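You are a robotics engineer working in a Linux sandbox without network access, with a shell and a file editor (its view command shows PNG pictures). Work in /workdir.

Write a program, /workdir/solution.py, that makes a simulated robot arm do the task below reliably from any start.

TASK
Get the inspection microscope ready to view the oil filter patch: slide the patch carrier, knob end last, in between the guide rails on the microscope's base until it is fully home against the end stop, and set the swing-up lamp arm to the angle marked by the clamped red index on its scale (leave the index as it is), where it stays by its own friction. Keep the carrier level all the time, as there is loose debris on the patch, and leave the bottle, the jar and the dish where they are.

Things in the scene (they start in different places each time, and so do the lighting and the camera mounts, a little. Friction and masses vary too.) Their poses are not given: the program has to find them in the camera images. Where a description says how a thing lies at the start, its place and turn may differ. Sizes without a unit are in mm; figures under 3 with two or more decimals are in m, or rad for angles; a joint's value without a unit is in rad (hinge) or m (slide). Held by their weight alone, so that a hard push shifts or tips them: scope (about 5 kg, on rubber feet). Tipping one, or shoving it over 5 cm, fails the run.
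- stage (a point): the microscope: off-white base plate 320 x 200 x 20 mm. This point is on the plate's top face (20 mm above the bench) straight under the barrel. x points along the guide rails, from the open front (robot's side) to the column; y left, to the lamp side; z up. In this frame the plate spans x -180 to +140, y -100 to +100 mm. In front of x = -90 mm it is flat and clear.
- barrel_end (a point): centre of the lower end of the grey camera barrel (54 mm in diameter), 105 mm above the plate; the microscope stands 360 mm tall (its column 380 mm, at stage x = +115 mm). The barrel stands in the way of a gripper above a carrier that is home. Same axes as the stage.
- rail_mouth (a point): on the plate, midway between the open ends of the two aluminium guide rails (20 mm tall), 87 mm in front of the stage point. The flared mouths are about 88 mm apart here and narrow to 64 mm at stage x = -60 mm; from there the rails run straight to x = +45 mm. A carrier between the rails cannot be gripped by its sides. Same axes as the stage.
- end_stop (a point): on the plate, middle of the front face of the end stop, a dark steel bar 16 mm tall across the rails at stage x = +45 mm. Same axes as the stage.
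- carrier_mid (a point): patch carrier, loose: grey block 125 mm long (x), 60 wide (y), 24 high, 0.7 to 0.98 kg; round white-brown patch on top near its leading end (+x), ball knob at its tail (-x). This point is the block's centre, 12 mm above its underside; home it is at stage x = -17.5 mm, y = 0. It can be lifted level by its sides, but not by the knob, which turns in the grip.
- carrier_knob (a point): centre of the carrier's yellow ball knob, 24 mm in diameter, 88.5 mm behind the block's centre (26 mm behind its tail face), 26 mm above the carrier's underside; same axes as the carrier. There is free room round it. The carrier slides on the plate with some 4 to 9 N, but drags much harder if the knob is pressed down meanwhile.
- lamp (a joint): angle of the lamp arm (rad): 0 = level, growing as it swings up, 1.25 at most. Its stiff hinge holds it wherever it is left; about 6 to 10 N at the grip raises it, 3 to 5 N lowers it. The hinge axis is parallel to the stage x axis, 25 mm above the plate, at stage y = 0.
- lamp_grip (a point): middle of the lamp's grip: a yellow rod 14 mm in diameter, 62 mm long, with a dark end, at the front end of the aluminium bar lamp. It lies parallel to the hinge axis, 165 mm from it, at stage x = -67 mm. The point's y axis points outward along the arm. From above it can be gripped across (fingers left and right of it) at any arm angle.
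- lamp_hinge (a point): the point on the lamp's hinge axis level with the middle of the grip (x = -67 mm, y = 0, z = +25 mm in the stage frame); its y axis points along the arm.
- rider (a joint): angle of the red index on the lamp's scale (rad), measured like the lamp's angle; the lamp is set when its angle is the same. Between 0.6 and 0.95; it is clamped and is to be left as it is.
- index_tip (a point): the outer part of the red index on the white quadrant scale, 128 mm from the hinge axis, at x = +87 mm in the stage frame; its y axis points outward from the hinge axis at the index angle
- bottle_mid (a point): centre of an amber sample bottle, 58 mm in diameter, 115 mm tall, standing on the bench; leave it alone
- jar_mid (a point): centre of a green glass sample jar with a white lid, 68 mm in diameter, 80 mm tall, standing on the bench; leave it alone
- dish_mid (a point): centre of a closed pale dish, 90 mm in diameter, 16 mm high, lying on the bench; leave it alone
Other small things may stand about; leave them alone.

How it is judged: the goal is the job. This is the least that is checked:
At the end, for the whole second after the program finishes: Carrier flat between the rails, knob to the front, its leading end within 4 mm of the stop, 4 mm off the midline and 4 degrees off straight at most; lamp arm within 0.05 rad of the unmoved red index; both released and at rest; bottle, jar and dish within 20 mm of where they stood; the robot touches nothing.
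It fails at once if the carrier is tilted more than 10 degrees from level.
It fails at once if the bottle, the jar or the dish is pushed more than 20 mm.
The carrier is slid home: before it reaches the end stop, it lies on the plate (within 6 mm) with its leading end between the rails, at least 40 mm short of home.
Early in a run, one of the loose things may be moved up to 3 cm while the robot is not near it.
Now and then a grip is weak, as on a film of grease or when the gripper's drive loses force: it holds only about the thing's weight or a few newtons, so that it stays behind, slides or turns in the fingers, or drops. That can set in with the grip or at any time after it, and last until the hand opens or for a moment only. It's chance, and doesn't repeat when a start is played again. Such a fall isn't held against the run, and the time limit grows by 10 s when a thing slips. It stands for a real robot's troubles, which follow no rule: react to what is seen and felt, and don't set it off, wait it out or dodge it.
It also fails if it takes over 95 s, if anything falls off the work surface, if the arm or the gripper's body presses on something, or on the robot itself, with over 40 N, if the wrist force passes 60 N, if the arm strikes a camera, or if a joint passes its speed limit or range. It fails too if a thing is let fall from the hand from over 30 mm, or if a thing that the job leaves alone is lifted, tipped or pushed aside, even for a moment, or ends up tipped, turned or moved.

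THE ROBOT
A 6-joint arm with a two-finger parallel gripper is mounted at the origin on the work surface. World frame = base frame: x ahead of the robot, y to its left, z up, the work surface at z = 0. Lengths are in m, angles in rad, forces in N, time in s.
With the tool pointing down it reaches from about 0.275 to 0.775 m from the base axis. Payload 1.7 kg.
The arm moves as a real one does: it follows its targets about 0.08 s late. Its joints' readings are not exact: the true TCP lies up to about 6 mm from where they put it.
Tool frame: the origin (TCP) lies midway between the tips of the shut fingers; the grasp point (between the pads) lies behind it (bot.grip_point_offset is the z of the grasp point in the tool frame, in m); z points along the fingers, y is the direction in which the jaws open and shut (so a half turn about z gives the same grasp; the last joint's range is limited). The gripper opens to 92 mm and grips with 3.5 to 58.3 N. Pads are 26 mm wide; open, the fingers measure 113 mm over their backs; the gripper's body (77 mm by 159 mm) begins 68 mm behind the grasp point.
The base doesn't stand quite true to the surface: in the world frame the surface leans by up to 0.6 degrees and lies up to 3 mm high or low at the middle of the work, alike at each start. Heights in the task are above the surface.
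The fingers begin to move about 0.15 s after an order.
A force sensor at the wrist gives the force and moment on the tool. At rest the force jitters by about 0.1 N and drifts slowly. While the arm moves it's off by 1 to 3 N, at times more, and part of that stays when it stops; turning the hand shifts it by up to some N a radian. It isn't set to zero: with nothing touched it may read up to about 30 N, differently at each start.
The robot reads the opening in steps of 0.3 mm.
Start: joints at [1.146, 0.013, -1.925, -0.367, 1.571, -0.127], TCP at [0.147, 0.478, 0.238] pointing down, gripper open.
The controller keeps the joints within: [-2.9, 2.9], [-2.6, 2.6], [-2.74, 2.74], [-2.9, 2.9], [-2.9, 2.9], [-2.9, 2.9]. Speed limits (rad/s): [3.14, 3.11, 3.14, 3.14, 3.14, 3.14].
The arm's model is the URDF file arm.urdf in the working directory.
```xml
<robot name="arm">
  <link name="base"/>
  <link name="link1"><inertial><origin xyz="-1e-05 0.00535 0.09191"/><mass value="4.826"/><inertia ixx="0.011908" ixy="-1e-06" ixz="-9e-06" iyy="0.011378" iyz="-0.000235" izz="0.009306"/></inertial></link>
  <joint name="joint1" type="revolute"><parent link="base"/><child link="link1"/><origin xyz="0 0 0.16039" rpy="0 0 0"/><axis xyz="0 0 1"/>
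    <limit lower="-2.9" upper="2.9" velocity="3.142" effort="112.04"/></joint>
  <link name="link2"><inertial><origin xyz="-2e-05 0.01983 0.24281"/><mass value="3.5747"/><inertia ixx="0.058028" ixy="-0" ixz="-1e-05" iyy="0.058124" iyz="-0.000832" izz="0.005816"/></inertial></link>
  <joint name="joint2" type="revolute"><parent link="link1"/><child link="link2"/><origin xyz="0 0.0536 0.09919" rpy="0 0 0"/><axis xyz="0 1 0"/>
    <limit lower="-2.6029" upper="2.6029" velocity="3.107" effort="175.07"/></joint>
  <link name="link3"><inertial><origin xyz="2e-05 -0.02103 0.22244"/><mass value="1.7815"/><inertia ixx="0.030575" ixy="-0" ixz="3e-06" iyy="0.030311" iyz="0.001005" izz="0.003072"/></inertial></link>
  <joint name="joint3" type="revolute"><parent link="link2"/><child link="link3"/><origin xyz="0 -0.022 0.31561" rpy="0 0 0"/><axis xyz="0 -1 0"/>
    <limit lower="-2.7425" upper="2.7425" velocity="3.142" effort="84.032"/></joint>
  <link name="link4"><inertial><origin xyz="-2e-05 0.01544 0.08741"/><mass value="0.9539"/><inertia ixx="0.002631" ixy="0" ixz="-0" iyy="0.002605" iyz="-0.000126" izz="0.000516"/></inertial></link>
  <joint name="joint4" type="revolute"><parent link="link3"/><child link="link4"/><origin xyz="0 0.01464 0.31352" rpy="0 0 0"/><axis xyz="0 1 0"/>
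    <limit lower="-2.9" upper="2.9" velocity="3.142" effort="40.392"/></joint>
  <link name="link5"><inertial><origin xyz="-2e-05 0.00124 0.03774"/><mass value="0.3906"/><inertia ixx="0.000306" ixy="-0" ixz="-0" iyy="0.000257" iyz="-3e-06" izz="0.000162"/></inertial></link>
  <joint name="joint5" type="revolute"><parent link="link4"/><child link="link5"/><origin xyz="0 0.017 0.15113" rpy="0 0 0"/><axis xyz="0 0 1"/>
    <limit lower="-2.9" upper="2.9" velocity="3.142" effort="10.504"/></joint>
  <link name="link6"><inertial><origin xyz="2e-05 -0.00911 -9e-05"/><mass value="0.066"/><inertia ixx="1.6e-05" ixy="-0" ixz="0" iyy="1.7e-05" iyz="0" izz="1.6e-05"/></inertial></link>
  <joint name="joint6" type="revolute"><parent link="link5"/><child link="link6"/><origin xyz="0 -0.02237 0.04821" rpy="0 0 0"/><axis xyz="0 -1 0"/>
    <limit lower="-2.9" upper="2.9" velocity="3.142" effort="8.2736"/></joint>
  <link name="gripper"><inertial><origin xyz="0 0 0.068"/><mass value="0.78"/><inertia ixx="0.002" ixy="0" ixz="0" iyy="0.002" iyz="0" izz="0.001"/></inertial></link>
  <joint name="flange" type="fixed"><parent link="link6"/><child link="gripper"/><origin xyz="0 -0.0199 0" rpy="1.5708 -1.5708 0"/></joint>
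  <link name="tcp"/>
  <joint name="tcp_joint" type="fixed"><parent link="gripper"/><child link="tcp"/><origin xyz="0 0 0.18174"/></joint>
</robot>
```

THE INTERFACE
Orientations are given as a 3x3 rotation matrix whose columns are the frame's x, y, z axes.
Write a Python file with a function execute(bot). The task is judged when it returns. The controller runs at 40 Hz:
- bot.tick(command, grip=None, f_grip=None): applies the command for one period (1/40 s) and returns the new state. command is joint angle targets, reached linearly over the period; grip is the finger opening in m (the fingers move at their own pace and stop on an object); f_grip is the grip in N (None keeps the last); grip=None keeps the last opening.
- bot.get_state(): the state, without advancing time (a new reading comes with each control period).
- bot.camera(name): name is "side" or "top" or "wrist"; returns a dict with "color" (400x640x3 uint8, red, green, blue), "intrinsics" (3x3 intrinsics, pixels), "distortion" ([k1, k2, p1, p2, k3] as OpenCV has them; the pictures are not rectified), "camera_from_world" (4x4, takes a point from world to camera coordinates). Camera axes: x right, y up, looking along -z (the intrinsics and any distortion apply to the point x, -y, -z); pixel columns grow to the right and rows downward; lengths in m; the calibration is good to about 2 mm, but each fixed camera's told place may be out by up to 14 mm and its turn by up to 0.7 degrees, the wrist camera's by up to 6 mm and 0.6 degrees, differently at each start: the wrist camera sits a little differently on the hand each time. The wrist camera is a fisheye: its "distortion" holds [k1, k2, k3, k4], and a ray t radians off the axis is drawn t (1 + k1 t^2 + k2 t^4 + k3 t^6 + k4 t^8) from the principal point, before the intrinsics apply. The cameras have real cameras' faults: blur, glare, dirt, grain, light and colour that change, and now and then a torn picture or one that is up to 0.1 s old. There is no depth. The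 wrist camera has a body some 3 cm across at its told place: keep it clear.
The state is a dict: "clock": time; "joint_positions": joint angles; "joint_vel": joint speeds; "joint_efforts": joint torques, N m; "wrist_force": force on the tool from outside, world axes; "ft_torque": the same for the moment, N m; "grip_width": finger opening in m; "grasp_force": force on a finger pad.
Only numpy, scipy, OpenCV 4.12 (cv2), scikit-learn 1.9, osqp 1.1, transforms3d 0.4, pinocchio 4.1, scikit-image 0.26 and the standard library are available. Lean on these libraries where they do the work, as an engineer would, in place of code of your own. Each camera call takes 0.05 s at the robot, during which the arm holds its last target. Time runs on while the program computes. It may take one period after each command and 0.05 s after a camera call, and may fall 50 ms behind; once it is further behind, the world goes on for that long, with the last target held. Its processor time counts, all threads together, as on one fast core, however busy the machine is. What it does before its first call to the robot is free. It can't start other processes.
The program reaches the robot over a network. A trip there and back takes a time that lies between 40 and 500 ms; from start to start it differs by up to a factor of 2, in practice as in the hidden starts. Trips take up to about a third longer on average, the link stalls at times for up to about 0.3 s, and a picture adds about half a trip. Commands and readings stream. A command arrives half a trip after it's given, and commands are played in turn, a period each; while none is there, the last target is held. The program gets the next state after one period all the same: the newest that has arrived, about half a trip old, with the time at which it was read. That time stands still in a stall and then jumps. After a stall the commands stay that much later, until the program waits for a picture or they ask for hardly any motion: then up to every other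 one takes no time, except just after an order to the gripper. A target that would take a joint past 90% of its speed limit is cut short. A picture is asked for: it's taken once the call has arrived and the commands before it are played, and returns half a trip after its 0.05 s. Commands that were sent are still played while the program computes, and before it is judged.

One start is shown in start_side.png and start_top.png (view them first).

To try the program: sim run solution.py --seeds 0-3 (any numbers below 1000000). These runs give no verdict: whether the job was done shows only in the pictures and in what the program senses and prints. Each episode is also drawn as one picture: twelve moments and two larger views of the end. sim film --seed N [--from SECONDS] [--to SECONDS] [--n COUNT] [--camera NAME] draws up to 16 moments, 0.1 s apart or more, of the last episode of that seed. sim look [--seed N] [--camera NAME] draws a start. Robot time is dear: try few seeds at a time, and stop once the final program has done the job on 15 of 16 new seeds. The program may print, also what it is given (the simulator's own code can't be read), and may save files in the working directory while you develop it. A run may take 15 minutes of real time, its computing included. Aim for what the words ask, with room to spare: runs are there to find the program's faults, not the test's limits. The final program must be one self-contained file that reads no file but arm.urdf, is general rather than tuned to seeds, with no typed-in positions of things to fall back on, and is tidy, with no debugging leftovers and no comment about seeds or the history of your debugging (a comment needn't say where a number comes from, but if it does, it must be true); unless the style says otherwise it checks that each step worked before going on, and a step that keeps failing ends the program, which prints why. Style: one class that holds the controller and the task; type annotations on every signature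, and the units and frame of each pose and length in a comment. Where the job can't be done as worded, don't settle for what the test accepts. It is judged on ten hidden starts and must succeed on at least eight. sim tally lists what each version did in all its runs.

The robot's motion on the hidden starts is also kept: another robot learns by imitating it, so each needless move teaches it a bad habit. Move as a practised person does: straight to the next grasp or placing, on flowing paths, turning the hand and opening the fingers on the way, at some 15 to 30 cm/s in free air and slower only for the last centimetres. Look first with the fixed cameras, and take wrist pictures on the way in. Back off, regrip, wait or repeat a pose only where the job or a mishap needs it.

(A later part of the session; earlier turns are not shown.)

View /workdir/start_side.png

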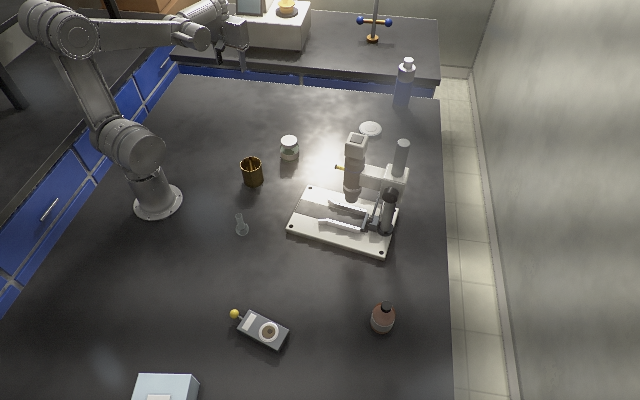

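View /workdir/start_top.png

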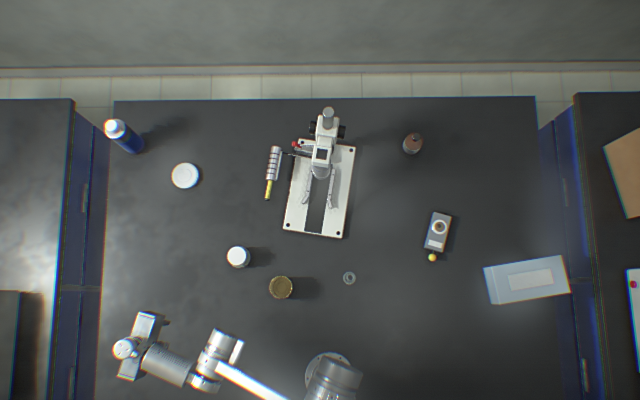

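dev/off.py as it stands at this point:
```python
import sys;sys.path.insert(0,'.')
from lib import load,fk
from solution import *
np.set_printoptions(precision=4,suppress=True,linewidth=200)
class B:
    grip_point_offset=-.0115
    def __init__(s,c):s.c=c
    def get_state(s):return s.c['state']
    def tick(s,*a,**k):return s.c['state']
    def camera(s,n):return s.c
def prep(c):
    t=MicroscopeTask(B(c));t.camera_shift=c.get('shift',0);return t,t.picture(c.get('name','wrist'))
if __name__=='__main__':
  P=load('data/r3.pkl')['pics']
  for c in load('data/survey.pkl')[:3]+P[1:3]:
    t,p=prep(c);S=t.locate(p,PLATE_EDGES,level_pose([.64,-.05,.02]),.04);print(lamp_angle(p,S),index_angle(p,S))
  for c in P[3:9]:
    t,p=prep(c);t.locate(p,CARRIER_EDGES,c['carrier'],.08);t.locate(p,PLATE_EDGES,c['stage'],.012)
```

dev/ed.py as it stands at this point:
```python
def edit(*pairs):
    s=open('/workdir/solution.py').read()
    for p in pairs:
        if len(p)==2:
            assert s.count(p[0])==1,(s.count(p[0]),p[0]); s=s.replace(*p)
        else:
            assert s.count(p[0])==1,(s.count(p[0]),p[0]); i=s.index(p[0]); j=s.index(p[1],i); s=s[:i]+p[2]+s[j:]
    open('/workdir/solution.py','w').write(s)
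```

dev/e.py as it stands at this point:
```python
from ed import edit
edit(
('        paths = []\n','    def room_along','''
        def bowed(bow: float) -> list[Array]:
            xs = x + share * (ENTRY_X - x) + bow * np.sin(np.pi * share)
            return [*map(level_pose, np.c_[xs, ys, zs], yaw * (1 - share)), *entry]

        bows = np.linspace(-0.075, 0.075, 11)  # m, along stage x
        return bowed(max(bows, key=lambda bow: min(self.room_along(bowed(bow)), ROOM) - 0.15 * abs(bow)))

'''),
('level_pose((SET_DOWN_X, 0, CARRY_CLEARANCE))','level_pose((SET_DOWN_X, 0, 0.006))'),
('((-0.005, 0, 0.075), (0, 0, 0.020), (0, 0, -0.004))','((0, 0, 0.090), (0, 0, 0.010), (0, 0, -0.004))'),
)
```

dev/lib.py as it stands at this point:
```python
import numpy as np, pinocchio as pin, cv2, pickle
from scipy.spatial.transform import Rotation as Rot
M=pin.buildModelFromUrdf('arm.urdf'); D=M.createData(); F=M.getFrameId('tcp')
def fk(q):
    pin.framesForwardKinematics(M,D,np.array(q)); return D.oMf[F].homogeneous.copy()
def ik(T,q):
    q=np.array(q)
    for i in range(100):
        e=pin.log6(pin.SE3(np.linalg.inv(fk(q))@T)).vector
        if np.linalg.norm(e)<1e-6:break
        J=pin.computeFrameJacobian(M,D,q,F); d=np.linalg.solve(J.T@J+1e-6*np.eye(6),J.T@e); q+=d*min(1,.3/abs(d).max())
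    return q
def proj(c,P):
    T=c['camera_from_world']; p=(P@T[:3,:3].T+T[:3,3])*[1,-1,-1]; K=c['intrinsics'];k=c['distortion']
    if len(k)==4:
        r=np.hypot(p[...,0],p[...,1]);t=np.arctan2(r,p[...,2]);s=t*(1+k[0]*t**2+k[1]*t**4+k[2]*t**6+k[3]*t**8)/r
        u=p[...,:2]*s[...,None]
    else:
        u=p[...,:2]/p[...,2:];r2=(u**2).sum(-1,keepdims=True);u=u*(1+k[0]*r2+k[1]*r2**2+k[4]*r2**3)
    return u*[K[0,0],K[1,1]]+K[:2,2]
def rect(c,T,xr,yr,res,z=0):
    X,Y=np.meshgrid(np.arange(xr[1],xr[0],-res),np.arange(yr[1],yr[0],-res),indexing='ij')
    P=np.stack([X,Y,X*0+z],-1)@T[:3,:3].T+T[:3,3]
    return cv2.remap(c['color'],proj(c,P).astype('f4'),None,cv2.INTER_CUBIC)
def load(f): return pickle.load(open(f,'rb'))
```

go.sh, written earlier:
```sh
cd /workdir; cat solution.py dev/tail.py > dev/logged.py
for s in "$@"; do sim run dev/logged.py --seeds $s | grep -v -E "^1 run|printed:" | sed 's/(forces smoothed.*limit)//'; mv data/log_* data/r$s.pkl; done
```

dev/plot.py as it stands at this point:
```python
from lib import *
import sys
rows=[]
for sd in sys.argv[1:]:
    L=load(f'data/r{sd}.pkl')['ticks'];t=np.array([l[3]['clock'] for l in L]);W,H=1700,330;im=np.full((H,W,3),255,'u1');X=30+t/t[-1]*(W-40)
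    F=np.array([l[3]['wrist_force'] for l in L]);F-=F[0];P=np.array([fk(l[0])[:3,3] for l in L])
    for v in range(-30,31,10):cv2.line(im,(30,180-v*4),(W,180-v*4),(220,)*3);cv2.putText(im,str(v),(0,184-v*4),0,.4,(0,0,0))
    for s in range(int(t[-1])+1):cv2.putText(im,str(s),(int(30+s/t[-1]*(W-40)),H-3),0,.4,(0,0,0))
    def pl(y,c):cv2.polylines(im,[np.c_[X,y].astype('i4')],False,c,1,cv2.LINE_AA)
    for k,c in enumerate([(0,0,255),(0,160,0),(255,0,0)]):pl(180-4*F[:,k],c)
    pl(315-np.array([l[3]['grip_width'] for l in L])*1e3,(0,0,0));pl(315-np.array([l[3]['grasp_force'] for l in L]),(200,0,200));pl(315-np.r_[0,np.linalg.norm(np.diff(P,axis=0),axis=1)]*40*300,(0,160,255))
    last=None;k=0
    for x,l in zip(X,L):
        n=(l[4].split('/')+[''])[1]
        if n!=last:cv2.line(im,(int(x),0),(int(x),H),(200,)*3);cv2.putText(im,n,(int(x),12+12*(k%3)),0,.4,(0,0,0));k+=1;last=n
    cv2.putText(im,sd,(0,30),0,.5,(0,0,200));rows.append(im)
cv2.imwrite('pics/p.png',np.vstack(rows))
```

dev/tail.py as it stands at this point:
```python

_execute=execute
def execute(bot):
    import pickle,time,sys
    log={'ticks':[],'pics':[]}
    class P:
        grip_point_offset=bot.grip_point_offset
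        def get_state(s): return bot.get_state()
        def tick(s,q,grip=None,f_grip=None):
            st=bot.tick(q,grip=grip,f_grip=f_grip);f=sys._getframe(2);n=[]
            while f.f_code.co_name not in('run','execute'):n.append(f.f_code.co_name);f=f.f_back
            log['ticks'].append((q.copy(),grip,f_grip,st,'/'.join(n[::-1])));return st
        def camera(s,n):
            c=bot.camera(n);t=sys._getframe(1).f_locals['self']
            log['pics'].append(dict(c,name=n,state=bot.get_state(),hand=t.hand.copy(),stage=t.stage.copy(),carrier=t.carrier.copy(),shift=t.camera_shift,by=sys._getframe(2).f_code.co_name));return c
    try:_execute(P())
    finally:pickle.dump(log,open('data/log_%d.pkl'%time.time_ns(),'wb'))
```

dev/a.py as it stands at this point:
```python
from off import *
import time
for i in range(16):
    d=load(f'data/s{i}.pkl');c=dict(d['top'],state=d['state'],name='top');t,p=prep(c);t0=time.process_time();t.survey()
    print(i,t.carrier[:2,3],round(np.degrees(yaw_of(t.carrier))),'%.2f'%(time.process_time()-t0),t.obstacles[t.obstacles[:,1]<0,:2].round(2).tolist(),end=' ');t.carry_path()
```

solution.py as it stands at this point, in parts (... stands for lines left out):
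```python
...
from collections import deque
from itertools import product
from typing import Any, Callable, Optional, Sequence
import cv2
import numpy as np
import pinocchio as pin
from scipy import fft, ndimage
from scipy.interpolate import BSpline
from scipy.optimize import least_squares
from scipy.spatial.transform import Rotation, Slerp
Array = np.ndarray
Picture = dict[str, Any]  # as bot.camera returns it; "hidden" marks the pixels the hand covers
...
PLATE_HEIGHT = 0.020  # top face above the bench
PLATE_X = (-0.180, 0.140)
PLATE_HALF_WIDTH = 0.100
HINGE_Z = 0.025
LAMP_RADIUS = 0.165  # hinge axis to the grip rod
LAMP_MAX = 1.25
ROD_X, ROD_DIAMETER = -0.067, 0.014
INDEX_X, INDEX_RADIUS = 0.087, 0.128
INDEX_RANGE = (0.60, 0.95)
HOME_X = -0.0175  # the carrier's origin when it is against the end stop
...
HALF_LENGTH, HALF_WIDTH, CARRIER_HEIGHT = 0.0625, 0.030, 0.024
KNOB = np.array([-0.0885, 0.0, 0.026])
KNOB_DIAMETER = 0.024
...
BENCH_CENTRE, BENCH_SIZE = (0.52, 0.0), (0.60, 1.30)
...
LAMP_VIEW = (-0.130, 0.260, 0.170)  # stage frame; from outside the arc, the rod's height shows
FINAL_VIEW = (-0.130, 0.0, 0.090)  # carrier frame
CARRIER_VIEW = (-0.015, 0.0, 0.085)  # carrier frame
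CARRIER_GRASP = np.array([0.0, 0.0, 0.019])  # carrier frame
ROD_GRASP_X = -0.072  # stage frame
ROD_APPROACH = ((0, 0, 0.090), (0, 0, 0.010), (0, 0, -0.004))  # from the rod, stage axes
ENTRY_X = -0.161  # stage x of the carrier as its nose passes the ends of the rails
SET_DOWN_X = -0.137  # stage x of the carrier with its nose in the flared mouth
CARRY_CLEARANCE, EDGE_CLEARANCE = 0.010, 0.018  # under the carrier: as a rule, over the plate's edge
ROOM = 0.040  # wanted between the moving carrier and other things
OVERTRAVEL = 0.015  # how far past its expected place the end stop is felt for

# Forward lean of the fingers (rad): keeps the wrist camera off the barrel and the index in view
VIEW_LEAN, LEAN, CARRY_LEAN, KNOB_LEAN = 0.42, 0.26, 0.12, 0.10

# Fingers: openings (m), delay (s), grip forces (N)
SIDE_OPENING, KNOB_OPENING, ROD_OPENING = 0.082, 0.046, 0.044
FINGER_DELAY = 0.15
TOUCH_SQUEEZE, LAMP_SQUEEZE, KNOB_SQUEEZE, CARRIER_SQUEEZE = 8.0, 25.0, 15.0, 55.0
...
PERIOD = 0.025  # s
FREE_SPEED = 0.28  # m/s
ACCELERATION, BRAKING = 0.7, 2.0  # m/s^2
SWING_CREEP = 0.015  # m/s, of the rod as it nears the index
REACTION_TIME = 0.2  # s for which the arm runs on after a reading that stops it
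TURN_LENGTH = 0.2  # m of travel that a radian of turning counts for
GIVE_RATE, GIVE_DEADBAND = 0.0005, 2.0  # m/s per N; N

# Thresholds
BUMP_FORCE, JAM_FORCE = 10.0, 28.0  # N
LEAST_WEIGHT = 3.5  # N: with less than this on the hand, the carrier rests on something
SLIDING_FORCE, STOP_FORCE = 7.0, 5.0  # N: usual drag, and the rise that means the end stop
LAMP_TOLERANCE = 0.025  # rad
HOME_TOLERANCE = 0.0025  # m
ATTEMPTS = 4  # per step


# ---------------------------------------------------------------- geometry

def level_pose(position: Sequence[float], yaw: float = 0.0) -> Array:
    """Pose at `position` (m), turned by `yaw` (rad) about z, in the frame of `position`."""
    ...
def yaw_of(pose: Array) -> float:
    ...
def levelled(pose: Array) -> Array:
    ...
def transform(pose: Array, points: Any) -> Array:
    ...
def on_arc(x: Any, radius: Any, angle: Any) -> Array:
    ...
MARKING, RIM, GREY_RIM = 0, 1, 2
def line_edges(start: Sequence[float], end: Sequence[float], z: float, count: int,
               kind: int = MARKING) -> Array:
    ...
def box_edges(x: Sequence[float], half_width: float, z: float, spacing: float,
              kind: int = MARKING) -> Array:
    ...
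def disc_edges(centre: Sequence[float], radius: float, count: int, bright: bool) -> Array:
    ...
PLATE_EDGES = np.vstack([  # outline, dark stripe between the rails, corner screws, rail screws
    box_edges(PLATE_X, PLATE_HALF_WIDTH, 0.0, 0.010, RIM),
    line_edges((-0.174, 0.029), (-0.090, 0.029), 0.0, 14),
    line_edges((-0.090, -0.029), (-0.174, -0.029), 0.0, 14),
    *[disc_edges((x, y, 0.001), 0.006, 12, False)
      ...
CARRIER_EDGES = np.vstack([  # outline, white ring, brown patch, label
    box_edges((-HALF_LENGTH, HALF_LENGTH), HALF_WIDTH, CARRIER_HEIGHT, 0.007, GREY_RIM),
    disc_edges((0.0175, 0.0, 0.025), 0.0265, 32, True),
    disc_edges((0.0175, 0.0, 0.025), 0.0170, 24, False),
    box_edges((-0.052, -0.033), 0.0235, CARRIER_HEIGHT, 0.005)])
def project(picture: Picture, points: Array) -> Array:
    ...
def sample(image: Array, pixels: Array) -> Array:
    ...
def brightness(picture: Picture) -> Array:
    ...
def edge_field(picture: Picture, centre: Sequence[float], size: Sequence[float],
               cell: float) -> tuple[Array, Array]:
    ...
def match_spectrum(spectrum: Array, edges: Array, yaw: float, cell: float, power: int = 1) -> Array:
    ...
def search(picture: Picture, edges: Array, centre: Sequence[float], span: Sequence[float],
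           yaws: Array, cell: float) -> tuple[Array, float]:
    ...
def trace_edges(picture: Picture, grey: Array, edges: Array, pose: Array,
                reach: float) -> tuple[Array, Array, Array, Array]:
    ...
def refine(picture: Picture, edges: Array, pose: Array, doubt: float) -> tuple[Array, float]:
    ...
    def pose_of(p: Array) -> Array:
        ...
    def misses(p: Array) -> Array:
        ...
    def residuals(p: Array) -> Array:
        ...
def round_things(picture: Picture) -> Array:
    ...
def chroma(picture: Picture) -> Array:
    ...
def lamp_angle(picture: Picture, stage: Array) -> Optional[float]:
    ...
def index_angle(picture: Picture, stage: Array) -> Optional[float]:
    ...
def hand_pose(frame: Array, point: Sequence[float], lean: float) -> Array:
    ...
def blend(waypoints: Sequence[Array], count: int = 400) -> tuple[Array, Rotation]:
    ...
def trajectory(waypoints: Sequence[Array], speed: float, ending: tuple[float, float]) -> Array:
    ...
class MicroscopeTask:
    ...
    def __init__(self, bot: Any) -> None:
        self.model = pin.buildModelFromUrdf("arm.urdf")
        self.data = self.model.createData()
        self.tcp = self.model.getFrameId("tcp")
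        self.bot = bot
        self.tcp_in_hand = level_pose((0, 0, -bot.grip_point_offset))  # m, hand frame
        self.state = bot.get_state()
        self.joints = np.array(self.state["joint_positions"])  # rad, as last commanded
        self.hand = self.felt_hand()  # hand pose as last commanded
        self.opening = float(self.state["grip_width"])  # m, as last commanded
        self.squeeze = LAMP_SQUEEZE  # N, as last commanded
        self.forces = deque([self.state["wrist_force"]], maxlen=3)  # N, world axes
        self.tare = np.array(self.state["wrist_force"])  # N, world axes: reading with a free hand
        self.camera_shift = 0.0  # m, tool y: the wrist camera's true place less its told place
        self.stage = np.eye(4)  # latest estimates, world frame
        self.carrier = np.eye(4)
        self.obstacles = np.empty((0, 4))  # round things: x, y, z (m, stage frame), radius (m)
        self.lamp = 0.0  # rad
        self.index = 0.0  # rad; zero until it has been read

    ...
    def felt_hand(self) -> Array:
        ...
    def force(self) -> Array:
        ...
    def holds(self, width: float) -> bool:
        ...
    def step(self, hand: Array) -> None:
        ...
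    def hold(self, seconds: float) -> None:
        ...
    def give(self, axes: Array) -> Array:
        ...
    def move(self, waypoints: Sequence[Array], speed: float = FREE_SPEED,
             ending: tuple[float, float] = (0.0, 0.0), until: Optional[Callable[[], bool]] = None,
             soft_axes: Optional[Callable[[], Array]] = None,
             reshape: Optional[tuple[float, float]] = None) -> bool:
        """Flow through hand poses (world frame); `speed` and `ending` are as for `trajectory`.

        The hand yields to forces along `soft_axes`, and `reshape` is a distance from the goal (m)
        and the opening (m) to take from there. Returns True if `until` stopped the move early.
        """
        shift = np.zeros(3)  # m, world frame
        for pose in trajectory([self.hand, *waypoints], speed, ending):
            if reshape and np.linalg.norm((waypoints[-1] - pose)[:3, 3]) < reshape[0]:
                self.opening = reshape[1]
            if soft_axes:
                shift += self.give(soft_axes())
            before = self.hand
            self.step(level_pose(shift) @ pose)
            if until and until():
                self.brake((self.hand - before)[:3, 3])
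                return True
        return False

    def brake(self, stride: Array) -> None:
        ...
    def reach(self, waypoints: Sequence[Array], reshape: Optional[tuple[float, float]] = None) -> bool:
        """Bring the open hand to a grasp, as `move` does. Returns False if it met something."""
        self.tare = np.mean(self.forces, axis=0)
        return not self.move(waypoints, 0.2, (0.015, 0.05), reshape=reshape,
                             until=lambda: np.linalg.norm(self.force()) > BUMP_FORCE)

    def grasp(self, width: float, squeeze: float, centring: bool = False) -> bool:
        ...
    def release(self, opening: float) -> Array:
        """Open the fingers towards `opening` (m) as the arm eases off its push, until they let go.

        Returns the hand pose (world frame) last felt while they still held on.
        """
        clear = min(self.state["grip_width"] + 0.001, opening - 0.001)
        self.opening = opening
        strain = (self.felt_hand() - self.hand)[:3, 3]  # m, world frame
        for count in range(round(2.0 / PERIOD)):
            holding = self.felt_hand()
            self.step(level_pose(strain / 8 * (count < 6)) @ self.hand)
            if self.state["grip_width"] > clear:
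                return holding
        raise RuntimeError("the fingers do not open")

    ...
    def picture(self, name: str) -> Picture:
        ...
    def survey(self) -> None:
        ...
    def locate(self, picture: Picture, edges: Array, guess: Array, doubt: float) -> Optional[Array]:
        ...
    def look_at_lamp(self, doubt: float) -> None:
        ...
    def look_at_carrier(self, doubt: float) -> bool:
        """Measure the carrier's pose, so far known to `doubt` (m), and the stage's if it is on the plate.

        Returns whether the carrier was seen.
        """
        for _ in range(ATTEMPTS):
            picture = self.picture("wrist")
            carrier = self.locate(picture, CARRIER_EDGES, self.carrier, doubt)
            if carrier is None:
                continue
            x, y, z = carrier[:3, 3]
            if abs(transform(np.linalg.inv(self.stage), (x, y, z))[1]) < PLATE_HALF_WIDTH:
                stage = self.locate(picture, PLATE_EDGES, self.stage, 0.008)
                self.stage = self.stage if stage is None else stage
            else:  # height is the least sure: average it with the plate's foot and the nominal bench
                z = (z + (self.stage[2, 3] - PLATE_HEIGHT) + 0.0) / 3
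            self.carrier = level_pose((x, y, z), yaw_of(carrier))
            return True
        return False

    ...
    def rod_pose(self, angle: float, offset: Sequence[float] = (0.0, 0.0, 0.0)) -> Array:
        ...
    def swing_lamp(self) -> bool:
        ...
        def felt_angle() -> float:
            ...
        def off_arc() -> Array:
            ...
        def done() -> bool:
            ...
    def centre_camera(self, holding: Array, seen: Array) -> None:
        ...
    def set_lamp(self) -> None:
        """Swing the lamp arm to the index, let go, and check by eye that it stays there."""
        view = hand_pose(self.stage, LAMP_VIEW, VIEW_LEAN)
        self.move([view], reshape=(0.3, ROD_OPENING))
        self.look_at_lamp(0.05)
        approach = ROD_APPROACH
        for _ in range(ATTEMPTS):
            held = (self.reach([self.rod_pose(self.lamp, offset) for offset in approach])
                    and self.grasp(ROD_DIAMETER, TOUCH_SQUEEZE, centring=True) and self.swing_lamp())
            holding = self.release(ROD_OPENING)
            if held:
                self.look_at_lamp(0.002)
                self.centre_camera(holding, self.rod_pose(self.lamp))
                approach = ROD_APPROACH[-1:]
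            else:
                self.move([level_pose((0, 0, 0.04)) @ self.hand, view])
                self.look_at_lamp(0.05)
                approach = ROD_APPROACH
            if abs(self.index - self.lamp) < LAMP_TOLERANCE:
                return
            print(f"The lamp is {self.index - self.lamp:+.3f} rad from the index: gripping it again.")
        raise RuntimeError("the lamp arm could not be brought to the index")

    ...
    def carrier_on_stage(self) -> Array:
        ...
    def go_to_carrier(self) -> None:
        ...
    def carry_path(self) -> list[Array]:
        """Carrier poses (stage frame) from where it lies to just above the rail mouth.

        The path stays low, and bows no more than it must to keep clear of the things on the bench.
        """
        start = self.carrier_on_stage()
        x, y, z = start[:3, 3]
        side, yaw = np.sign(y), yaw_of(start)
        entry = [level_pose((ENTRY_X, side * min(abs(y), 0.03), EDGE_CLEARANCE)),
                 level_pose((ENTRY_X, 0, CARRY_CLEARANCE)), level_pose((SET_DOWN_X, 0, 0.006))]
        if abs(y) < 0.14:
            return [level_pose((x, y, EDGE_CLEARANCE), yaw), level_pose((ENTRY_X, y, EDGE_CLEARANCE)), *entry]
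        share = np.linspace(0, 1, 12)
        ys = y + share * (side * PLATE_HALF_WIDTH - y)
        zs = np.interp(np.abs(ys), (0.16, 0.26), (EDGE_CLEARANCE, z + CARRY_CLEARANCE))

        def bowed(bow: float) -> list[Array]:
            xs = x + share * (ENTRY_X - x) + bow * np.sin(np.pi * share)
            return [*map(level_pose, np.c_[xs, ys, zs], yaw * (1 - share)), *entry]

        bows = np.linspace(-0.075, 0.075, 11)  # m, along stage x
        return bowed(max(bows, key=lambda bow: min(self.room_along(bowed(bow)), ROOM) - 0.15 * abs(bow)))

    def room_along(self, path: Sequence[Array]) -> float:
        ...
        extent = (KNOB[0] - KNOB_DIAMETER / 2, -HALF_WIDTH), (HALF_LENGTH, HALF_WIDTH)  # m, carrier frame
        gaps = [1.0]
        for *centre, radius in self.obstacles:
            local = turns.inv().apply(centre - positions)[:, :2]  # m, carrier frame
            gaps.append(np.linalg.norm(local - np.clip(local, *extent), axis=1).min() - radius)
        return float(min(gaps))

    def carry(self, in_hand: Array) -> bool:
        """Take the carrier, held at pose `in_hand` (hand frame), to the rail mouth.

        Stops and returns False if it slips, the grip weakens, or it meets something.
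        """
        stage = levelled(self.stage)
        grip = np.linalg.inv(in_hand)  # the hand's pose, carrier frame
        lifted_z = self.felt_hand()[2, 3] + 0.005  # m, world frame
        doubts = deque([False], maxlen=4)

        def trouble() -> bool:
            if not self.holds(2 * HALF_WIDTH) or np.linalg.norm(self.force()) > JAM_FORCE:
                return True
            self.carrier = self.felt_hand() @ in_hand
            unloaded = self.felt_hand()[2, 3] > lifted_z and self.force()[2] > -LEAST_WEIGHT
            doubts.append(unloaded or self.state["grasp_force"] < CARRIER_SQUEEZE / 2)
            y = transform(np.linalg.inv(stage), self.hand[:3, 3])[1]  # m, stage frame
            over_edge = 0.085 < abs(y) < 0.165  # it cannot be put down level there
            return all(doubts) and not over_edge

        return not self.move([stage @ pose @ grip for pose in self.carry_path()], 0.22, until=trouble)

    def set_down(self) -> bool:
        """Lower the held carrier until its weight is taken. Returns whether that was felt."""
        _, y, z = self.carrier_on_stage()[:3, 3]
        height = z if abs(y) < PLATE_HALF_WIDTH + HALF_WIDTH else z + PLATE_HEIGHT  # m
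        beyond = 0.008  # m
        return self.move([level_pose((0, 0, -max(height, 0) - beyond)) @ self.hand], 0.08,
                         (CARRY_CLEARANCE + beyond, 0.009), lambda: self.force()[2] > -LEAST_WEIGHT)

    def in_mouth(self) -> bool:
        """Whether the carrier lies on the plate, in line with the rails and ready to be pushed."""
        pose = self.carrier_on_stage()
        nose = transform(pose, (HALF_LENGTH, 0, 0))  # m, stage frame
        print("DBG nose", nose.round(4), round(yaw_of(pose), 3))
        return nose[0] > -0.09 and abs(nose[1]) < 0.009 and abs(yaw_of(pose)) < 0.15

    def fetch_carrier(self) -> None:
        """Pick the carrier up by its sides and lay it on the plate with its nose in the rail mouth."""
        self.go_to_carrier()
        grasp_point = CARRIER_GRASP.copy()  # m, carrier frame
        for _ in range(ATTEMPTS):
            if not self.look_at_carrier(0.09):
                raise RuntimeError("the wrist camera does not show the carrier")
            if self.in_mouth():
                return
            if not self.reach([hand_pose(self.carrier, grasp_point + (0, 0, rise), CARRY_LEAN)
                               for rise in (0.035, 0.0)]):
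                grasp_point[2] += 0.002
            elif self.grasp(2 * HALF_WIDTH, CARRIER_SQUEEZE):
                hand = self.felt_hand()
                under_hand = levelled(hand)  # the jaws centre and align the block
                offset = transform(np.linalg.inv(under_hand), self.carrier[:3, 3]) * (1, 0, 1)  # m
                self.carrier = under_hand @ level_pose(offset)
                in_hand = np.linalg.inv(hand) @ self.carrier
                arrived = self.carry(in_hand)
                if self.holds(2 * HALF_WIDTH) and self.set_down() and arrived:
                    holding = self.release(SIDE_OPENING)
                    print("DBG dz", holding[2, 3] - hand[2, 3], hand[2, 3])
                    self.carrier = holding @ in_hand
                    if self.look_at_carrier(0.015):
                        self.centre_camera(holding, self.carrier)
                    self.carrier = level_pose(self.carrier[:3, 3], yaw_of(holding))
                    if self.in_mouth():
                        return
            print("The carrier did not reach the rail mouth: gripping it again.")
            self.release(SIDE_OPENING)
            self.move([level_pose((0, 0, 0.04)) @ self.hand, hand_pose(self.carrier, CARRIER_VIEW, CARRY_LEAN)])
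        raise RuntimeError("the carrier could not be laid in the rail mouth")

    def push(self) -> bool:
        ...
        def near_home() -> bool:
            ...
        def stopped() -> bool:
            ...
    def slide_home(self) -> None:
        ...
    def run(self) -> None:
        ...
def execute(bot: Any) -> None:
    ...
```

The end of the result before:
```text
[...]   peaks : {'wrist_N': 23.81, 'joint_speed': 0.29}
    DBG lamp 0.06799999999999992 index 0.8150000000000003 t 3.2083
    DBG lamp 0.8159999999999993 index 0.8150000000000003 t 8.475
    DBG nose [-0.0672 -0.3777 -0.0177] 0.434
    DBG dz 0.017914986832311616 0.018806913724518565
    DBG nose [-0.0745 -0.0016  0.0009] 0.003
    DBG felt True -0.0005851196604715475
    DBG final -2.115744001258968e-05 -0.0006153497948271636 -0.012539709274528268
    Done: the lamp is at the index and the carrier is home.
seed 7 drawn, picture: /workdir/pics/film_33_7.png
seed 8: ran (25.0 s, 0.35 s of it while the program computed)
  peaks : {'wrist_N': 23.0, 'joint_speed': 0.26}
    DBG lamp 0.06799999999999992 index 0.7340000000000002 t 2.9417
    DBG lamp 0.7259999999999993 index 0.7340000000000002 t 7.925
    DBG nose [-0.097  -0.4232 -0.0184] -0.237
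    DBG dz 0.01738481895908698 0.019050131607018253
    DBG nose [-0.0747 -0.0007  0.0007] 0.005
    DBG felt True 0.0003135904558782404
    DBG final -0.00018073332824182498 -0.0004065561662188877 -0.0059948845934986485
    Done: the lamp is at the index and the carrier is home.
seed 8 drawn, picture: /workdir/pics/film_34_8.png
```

```bash
cd /workdir; cat > dev/a.py <<'E'
from off import *
for sd in [0,9,11,12,2,4,5,6,7,8]:
    P=[c for c in load(f'data/r{sd}.pkl')['pics'] if c['name']=='wrist']
    t,p=prep(P[-1]);F=t.locate(p,PLATE_EDGES,P[-1]['stage'],.008)
    t,p=prep(P[-2]);o=[P[-2]['stage']]+[t.locate(p,PLATE_EDGES,P[-2]['stage'],d) for d in(.008,.002)]
    print(sd,*[None if S is None else (1e3*(np.linalg.inv(levelled(F))@S)[:3,3]).round(1) for S in o])
E
python dev/a.py | grep -v DBG
cat > dev/e.py <<'E'
from ed import edit
edit(
('''            else:  # height is''','''            self.carrier = level_pose((x, y, z)''','''            else:  # the camera's own height is unsure: lean towards the bench's nominal z = 0
                z *= 0.6
'''),
('''                hand = self.felt_hand()
                under_hand''','''                arrived =''','''                in_hand = self.carrier_in_hand()
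'''),
('''                    print("DBG dz", holding[2, 3] - hand[2, 3], hand[2, 3])
''',''),
('    def carry(self','''    def carrier_in_hand(self) -> Array:
        """Update the pose of the carrier that has just been gripped, and return it in the hand frame.

        The jaws have centred and aligned it, and it rests on the bench or on the plate.
        """
        hand = self.felt_hand()
        ahead = transform(np.linalg.inv(levelled(hand)), self.carrier[:3, 3])[0]  # m
        self.carrier = levelled(hand) @ level_pose((ahead, 0, 0))
        on_plate = abs(self.carrier_on_stage()[1, 3]) < PLATE_HALF_WIDTH
        self.carrier[2, 3] = self.stage[2, 3] - (0.0 if on_plate else PLATE_HEIGHT)
        return np.linalg.inv(hand) @ self.carrier

    def carry(self'''),
)
E
python dev/e.py
python - <<'E'
s=open('dev/tail.py').read()
s=s.replace("st=bot.tick(q,grip=grip,f_grip=f_grip);f=sys","f=sys").replace("            log['ticks']","""            weak=False
            for F in FAULTS:
                if len(F)==3 and F[0] in n:F.append(len(log['ticks']))
                if len(F)==4:
                    a=(len(log['ticks'])-F[3])/40
                    if grip>0:F.append(0)
                    elif F[1]<=a<F[1]+F[2]:weak=True
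            st=bot.tick(q,grip=grip,f_grip=3.5 if weak else f_grip)
            if FAULTS and st['grasp_force']>1:st=dict(st,grasp_force=f_grip)
            log['ticks']""")
open('dev/tail.py','w').write(s)
E
sed -i 's#> dev/logged.py#> dev/logged.py; echo "FAULTS=${FAULTS:-[]}" >> dev/logged.py#' dev/go.sh
(FAULTS="[['swing_lamp',0,9],['carry',0,9],['push',0,9]]" bash dev/go.sh 10; FAULTS="[['swing_lamp',.5,.15],['carry',.7,9]]" bash dev/go.sh 13;  FAULTS="[['carry',1.7,9]]" bash dev/go.sh 14) | cut -c1-110 | grep -v -E "DBG (camera)"; python dev/plot.py 10 13 14
```

View /workdir/pics/p.png

```text
0 [-1.2 -1.3 -3.7] [ 0.5 -2.2 -0.1] [ 0.4 -2.3 -0.2]
9 [-1.   0.8 -0.7] [-1.2  0.1 -0.2] [-0.7  0.2 -0.3]
11 [-2.3 -0.7  0.6] [-0.4 -0.8  0. ] [-0.8 -0.8  0.1]
12 [-1.8 -0.2 -4.1] [ 0.2 -0.1 -0.6] [ 0.4 -0.6 -1. ]
2 [-2.1 -0.4 -1.7] [ 0.1 -0.3  0.6] [-0.9 -0.3  0.6]
4 [-1.1 -0.9  1. ] [ 4.9 -1.3  0.6] [-0.8 -1.2  0.1]
5 [-2.1 -0.1 -2.7] [-1.3 -0.2 -1.2] [-1.3 -0.  -1. ]
6 [-1.6 -1.3 -4.5] [ 0.5 -0.1 -0.6] [ 0.4 -0.5 -0.3]
7 [-1.3 -1.7 -0.7] [ 0.8 -0.9  0.2] [ 0.4 -1.   0.3]
8 [-2.5  0.2  0. ] [-0.2 -0.2  0.6] [-0.6 -0.2  0.6]
seed 10: ran (39.05 s, 0.46 s of it while the program computed)
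  peaks : {'wrist_N': 16.84, 'joint_speed': 0.27}
    DBG fit 196 [ 0.6551 -0.0281  0.0116] [ 0.6 -0.4 -8.3] 0.85
    DBG lamp 0.2459999999999998 index 0.7100000000000002 t 3.0917
    DBG fit 196 [ 0.6555 -0.0273  0.0114] [ 0.6 -0.4 -8.4] 0.85
    DBG lamp 0.6439999999999995 index 0.7100000000000002 t 8.075
    The lamp is +0.066 rad from the index: gripping it again.
    DBG fit 196 [ 0.6547 -0.028   0.0112] [-0.5 -0.6 -8.3] 0.68
    DBG lamp 0.6999999999999994 index 0.7100000000000002 t 11.9833
    DBG fit 136 [ 0.5102 -0.4402 -0.0009] [ 0.   0.1 18.4] 0.86
    DBG nose [-0.0278 -0.3965 -0.0117] 0.466
    The carrier did not reach the rail mouth: gripping it again.
    DBG fit 136 [ 0.4882 -0.2253 -0.0025] [ 0.  -0.6 -0.3] 0.96
    DBG nose [-0.0745 -0.2064 -0.0127] 0.139
    The carrier did not reach the rail mouth: gripping it again.
    DBG fit 136 [ 0.4881 -0.2242 -0.0024] [-0.  -0.6 -0.6] 0.95
    DBG nose [-0.0747 -0.2057 -0.0126] 0.135
    DBG fit 136 [ 0.52   -0.0133  0.0146] [-0.  -0.2 -7.4] 0.72
    DBG fit 196 [ 0.6548 -0.0316  0.0157] [-0.1 -0.4 -8.8] 0.73
    DBG nose [-0.0735 -0.0019 -0.0011] 0.01
    DBG felt False 0.013135982608189975
    DBG fit 136 [ 0.6381 -0.0276  0.0153] [ -0.3   0.2 -10. ] 0.67
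    DBG fit 196 [ 0.6553 -0.0303  0.0156] [ 0.4 -0.4 -8.6] 0.92
    DBG final 0.00011484357446915616 0.00010015546162661648 -0.023227571023412528
    Done: the lamp is at the index and the carrier is home.
seed 10 drawn, picture: /workdir/pics/film_35_10.png
seed 13: ran (28.92 s, 0.35 s of it while the program computed)
  peaks : {'wrist_N': 24.01, 'joint_speed': 0.25}
    DBG fit 196 [0.6693 0.0394 0.0213] [ 0.2 -0.5 -6.3] 0.85
    DBG lamp 0.2279999999999998 index 0.9440000000000004 t 3.0917
    DBG fit 196 [0.6711 0.0388 0.0222] [ 0.  -0.4 -6.1] 0.54
    DBG lamp 0.9479999999999992 index 0.9440000000000004 t 8.5333
    DBG fit 136 [ 0.5038 -0.3939  0.0032] [  0.1  -0.2 -30.9] 0.64
    DBG nose [-0.0633 -0.477  -0.0203] -0.432
    The carrier did not reach the rail mouth: gripping it again.
    DBG fit 136 [ 0.5012 -0.1706  0.0032] [ -0.1  -0.4 -16.5] 0.94
    DBG nose [-0.085  -0.2403 -0.0203] -0.181
    DBG fit 136 [0.5353 0.0562 0.0221] [ 0.1 -0.2 -6. ] 0.79
    DBG fit 196 [0.6733 0.0415 0.0227] [-1.3 -0.5 -6.3] 0.66
    DBG nose [-0.0762 -0.0003 -0.0007] 0.002
    DBG felt True -0.0015036631154600882
    DBG fit 136 [0.6553 0.0424 0.0213] [-0.   0.3 -6.7] 0.72
    DBG fit 196 [0.6726 0.0408 0.022 ] [-0.  -0.5 -6. ] 0.97
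    DBG final 0.0002253564202775865 -0.00026073381735454426 -0.011028894566781368
    Done: the lamp is at the index and the carrier is home.
seed 13 drawn, picture: /workdir/pics/film_36_13.png
seed 14: ran (27.76 s, 0.41 s of it while the program computed)
  peaks : {'wrist_N': 31.61, 'joint_speed': 0.25}
    DBG fit 196 [0.6704 0.0485 0.0149] [ 0.4 -0.4  7.7] 0.84
    DBG lamp 0.26199999999999973 index 0.7990000000000003 t 2.85
    DBG fit 196 [0.6705 0.0494 0.0181] [ 0.3 -0.4  7.8] 0.62
    DBG lamp 0.8019999999999993 index 0.7990000000000003 t 7.7667
    DBG fit 136 [ 0.4687 -0.3126  0.0009] [-0.  -0.  15.4] 0.69
    DBG nose [-0.1874 -0.3238 -0.0175] 0.132
    The carrier did not reach the rail mouth: gripping it again.
    DBG fit 136 [ 0.5163 -0.0077  0.0198] [ 0.   0.  12.2] 0.74
    DBG fit 196 [0.6721 0.0494 0.0193] [-0.4 -0.4  7.6] 0.83
    DBG nose [-0.0997 -0.031   0.0005] 0.08
    DBG fit 136 [0.5376 0.0308 0.0177] [ 0.  -0.3  8. ] 0.49
    DBG fit 196 [0.6724 0.0496 0.0194] [-0.8 -0.3  7.4] 0.7
    DBG nose [-0.0736 -0.001  -0.0017] 0.005
    DBG felt True -0.0008482188408092811
    DBG fit 136 [0.654  0.0494 0.0194] [0.3 0.5 8. ] 0.51
    DBG fit 196 [0.6717 0.0503 0.019 ] [ 0.2 -0.4  7.7] 0.99
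    DBG final -0.00015549339095606574 0.001457355516172397 0.005442919136118258
    Done: the lamp is at the index and the carrier is home.
seed 14 drawn, picture: /workdir/pics/film_37_14.png
```

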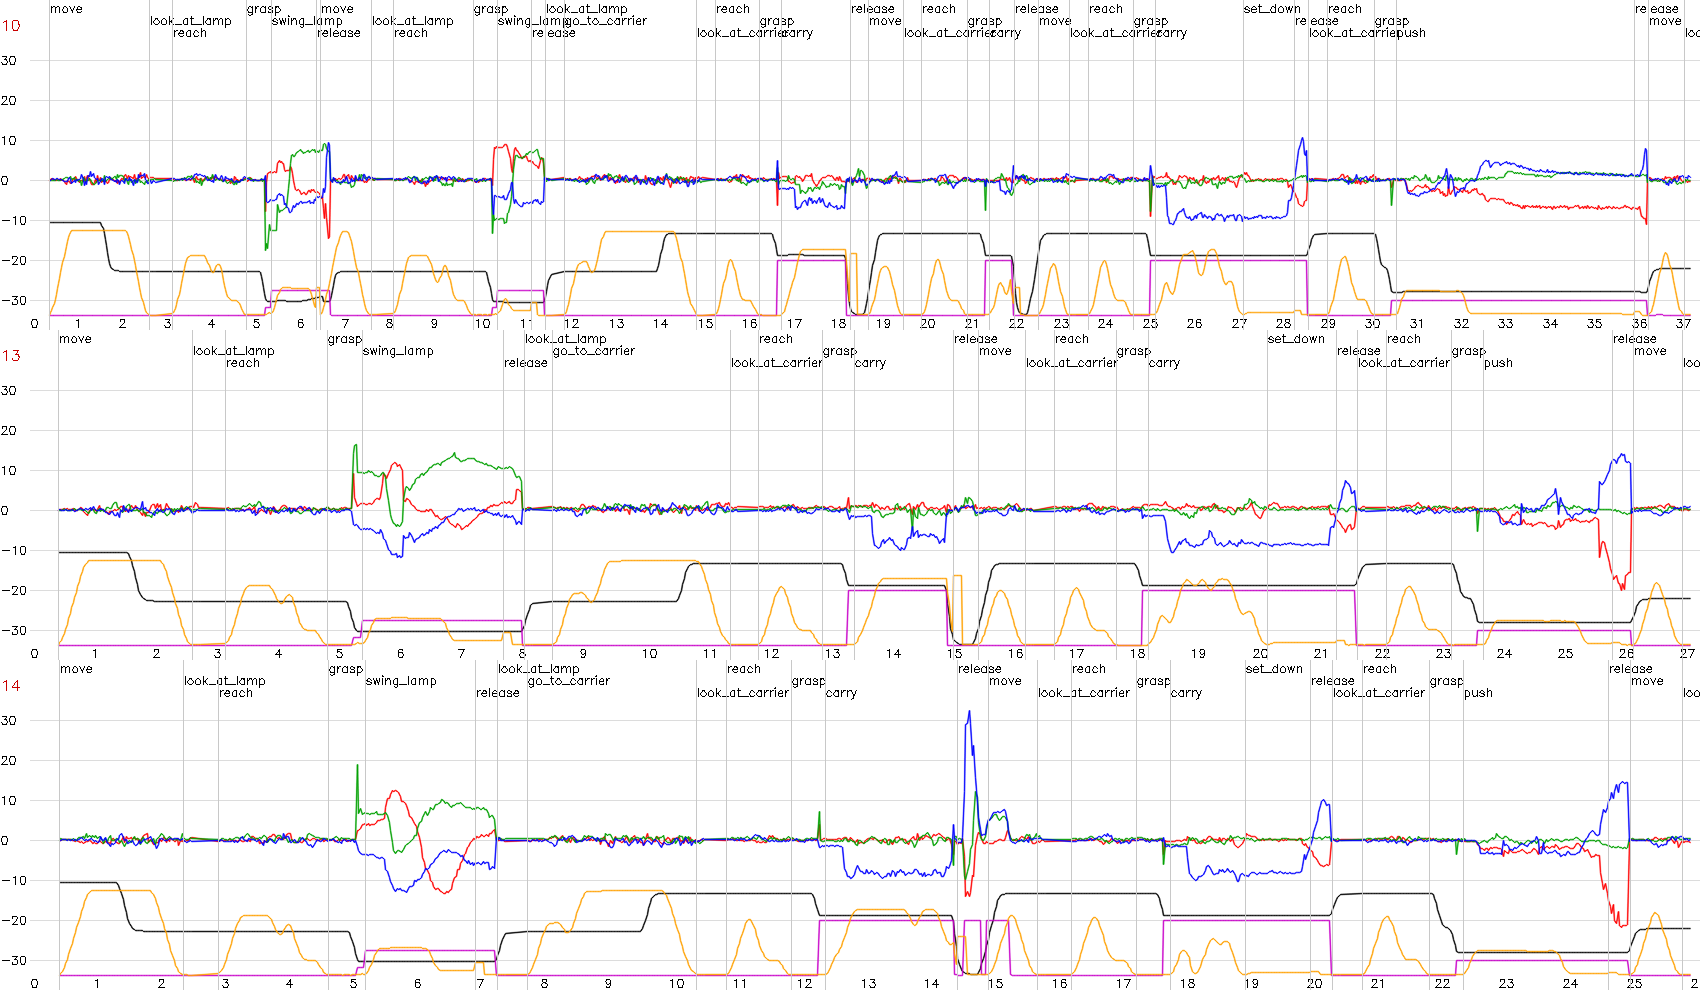

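```bash
cd /workdir; cat > dev/a.py <<'E'
from lib import *
def sh(a,b):
    a,b=[cv2.Sobel(cv2.GaussianBlur(x['color'][...,1].astype('f4'),(0,0),1),-1,1,0) for x in(a,b)]
    return [int(np.argmax([(a[r:r+25]*np.roll(b[r:r+25],k,1)).sum() for k in range(-30,31)]))-30 for r in range(0,400,25)]
n=0
for i in range(16):
    d=load(f'data/s{i}.pkl')
    for k in['top','side']:
        s=sh(d[k],d[k+'2']);n+=1
        if sum(map(bool,s))>1:print(i,k,s)
    try:s=sh(d['top'],load(f'data/r{i}.pkl')['pics'][0]);n+=1
    except:continue
    if sum(map(bool,s))>1:print(i,s)
print(n,'pairs')
E
python dev/a.py
cat > dev/e.py <<'E'
from ed import edit
edit(
('PLATE_EDGES, self.stage, 0.008)','PLATE_EDGES, self.stage, 0.002)'),
('''  # m, world frame
        for count in range''','''  # m, world frame
        if np.linalg.norm(strain) > 0.014:  # not strain: the readings trail a move just broken off
            strain[:] = 0.0
        for count in range'''),
('        entry = [level_pose','        if abs(y) < 0.14','''        entry = [level_pose((*point, EDGE_CLEARANCE))
                 for point in ((ENTRY_X, side * min(abs(y), 0.03)), (ENTRY_X, 0), (SET_DOWN_X, 0))]
'''),
('        return self.move([level_pose((0, 0, -max','    def in_mouth','''        unloaded = self.move([level_pose((0, 0, -max(height, 0) - beyond)) @ self.hand], 0.03,
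                             (beyond + 0.006, 0.009), lambda: self.force()[2] > -LEAST_WEIGHT)
        return unloaded and self.holds(2 * HALF_WIDTH)

'''),
("as a rule, over the plate's edge","over the bench, over the plate"),
('    def fetch_carrier','            if not self.reach([hand_pose(self.carrier, grasp','''    def draw_clear(self) -> None:
        """Drag a carrier that has dropped next to the plate away by its knob, to make room for a finger."""
        knob = hand_pose(self.carrier, KNOB, KNOB_LEAN)
        away = 0.06 * np.sign(self.carrier_on_stage()[1, 3]) * levelled(self.stage)[:3, 1]  # m, world frame
        self.opening = KNOB_OPENING
        if self.reach([level_pose((0, 0, 0.05)) @ knob, knob]) and self.grasp(KNOB_DIAMETER, KNOB_SQUEEZE):
            self.move([level_pose(away) @ knob], 0.06, until=lambda: np.linalg.norm(self.force()) > JAM_FORCE)

    def lay_in_mouth(self) -> bool:
        """Grip the carrier by its sides and lay it in the rail mouth. Returns whether it lies there."""
        if not (self.reach([hand_pose(self.carrier, CARRIER_GRASP + (0, 0, rise), CARRY_LEAN)
                            for rise in (0.035, 0.0)]) and self.grasp(2 * HALF_WIDTH, CARRIER_SQUEEZE)):
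            return False
        in_hand = self.carrier_in_hand()
        arrived = self.carry(in_hand)
        if not (self.holds(2 * HALF_WIDTH) and self.set_down() and arrived):
            return False
        holding = self.release(SIDE_OPENING)
        self.carrier = holding @ in_hand
        if self.look_at_carrier(0.015):
            self.centre_camera(holding, self.carrier)
        self.carrier = level_pose(self.carrier[:3, 3], yaw_of(holding))
        return self.in_mouth()

    def fetch_carrier(self) -> None:
        """Bring the carrier onto the plate, with its nose in the rail mouth."""
        self.go_to_carrier()
        for _ in range(ATTEMPTS):
            if not self.look_at_carrier(0.09):
                raise RuntimeError("the wrist camera does not show the carrier")
            if self.in_mouth():
                return
            if PLATE_HALF_WIDTH < abs(self.carrier_on_stage()[1, 3]) < PLATE_HALF_WIDTH + FINGER_ROOM:
                self.draw_clear()
            elif self.lay_in_mouth():
                return
            print("The carrier is not yet in the rail mouth: gripping it again.")
            if self.state["grasp_force"] > 0.5 and self.state["grip_width"] > ROD_DIAMETER:
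                self.release(SIDE_OPENING)
            self.opening = SIDE_OPENING
            self.move([level_pose((0, 0, 0.04)) @ self.hand, hand_pose(self.carrier, CARRIER_VIEW, CARRY_LEAN)])
XXX'''),
('XXX','        raise RuntimeError("the carrier could not be laid',''),
('knob = hand_pose(self.carrier, KNOB, KNOB_LEAN)','knob = hand_pose(self.carrier, KNOB + (0, 0, 0.009), 0.0)  # fingertips above the plate'),
('if self.state["grasp_force"] > 0.5 and self.state["grip_width"] > ROD_DIAMETER:','if self.state["grip_width"] > KNOB_DIAMETER / 2:  # empty fingers can open on the way up'),
('ROOM = 0.040 ','FINGER_ROOM = 0.055  # needed on each side of the carrier\'s midline to grip it\nROOM = 0.040 '),
('ATTEMPTS = 4','ATTEMPTS = 5'),
('''        """Bring the open hand to a grasp''','    def grasp','''        """Bring the open hand to a grasp, as `move` does. Returns False if something stopped it short."""
        self.tare = np.mean(self.forces, axis=0)
        self.move(waypoints, 0.2, (0.015, 0.05), lambda: np.linalg.norm(self.force()) > BUMP_FORCE,
                  reshape=reshape)
        return bool(np.linalg.norm((waypoints[-1] - self.hand)[:3, 3]) < 0.002)

'''),
)
E
python dev/e.py; sed -i 's/look_at_lamp(0.05)/look_at_lamp(0.06)/' solution.py
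python - <<'E'
import sys;sys.path[:0]=['dev','.']
from off import *
L=load('data/r14.pkl');S=L['pics'][-1]['stage'];T=[l for l in L['ticks'] if '/carry' in l[4]][:80]
print([(i/40,round(transform(np.linalg.inv(S),fk(l[0])[:3,3])[1].item(),3)) for i,l in enumerate(T) if i%4==0])
E
```

```text
6 top [0, -1, 1, 0, 0, 0, 0, 0, 0, 0, 0, 0, 0, 0, 0, 0]
47 pairs
[(0.0, -0.333), (0.1, -0.333), (0.2, -0.331), (0.3, -0.321), (0.4, -0.306), (0.5, -0.286), (0.6, -0.265), (0.7, -0.245), (0.8, -0.225), (0.9, -0.205), (1.0, -0.186), (1.1, -0.166), (1.2, -0.145), (1.3, -0.125), (1.4, -0.109), (1.5, -0.09), (1.6, -0.069), (1.7, -0.047), (1.8, -0.027), (1.9, -0.014)]
```

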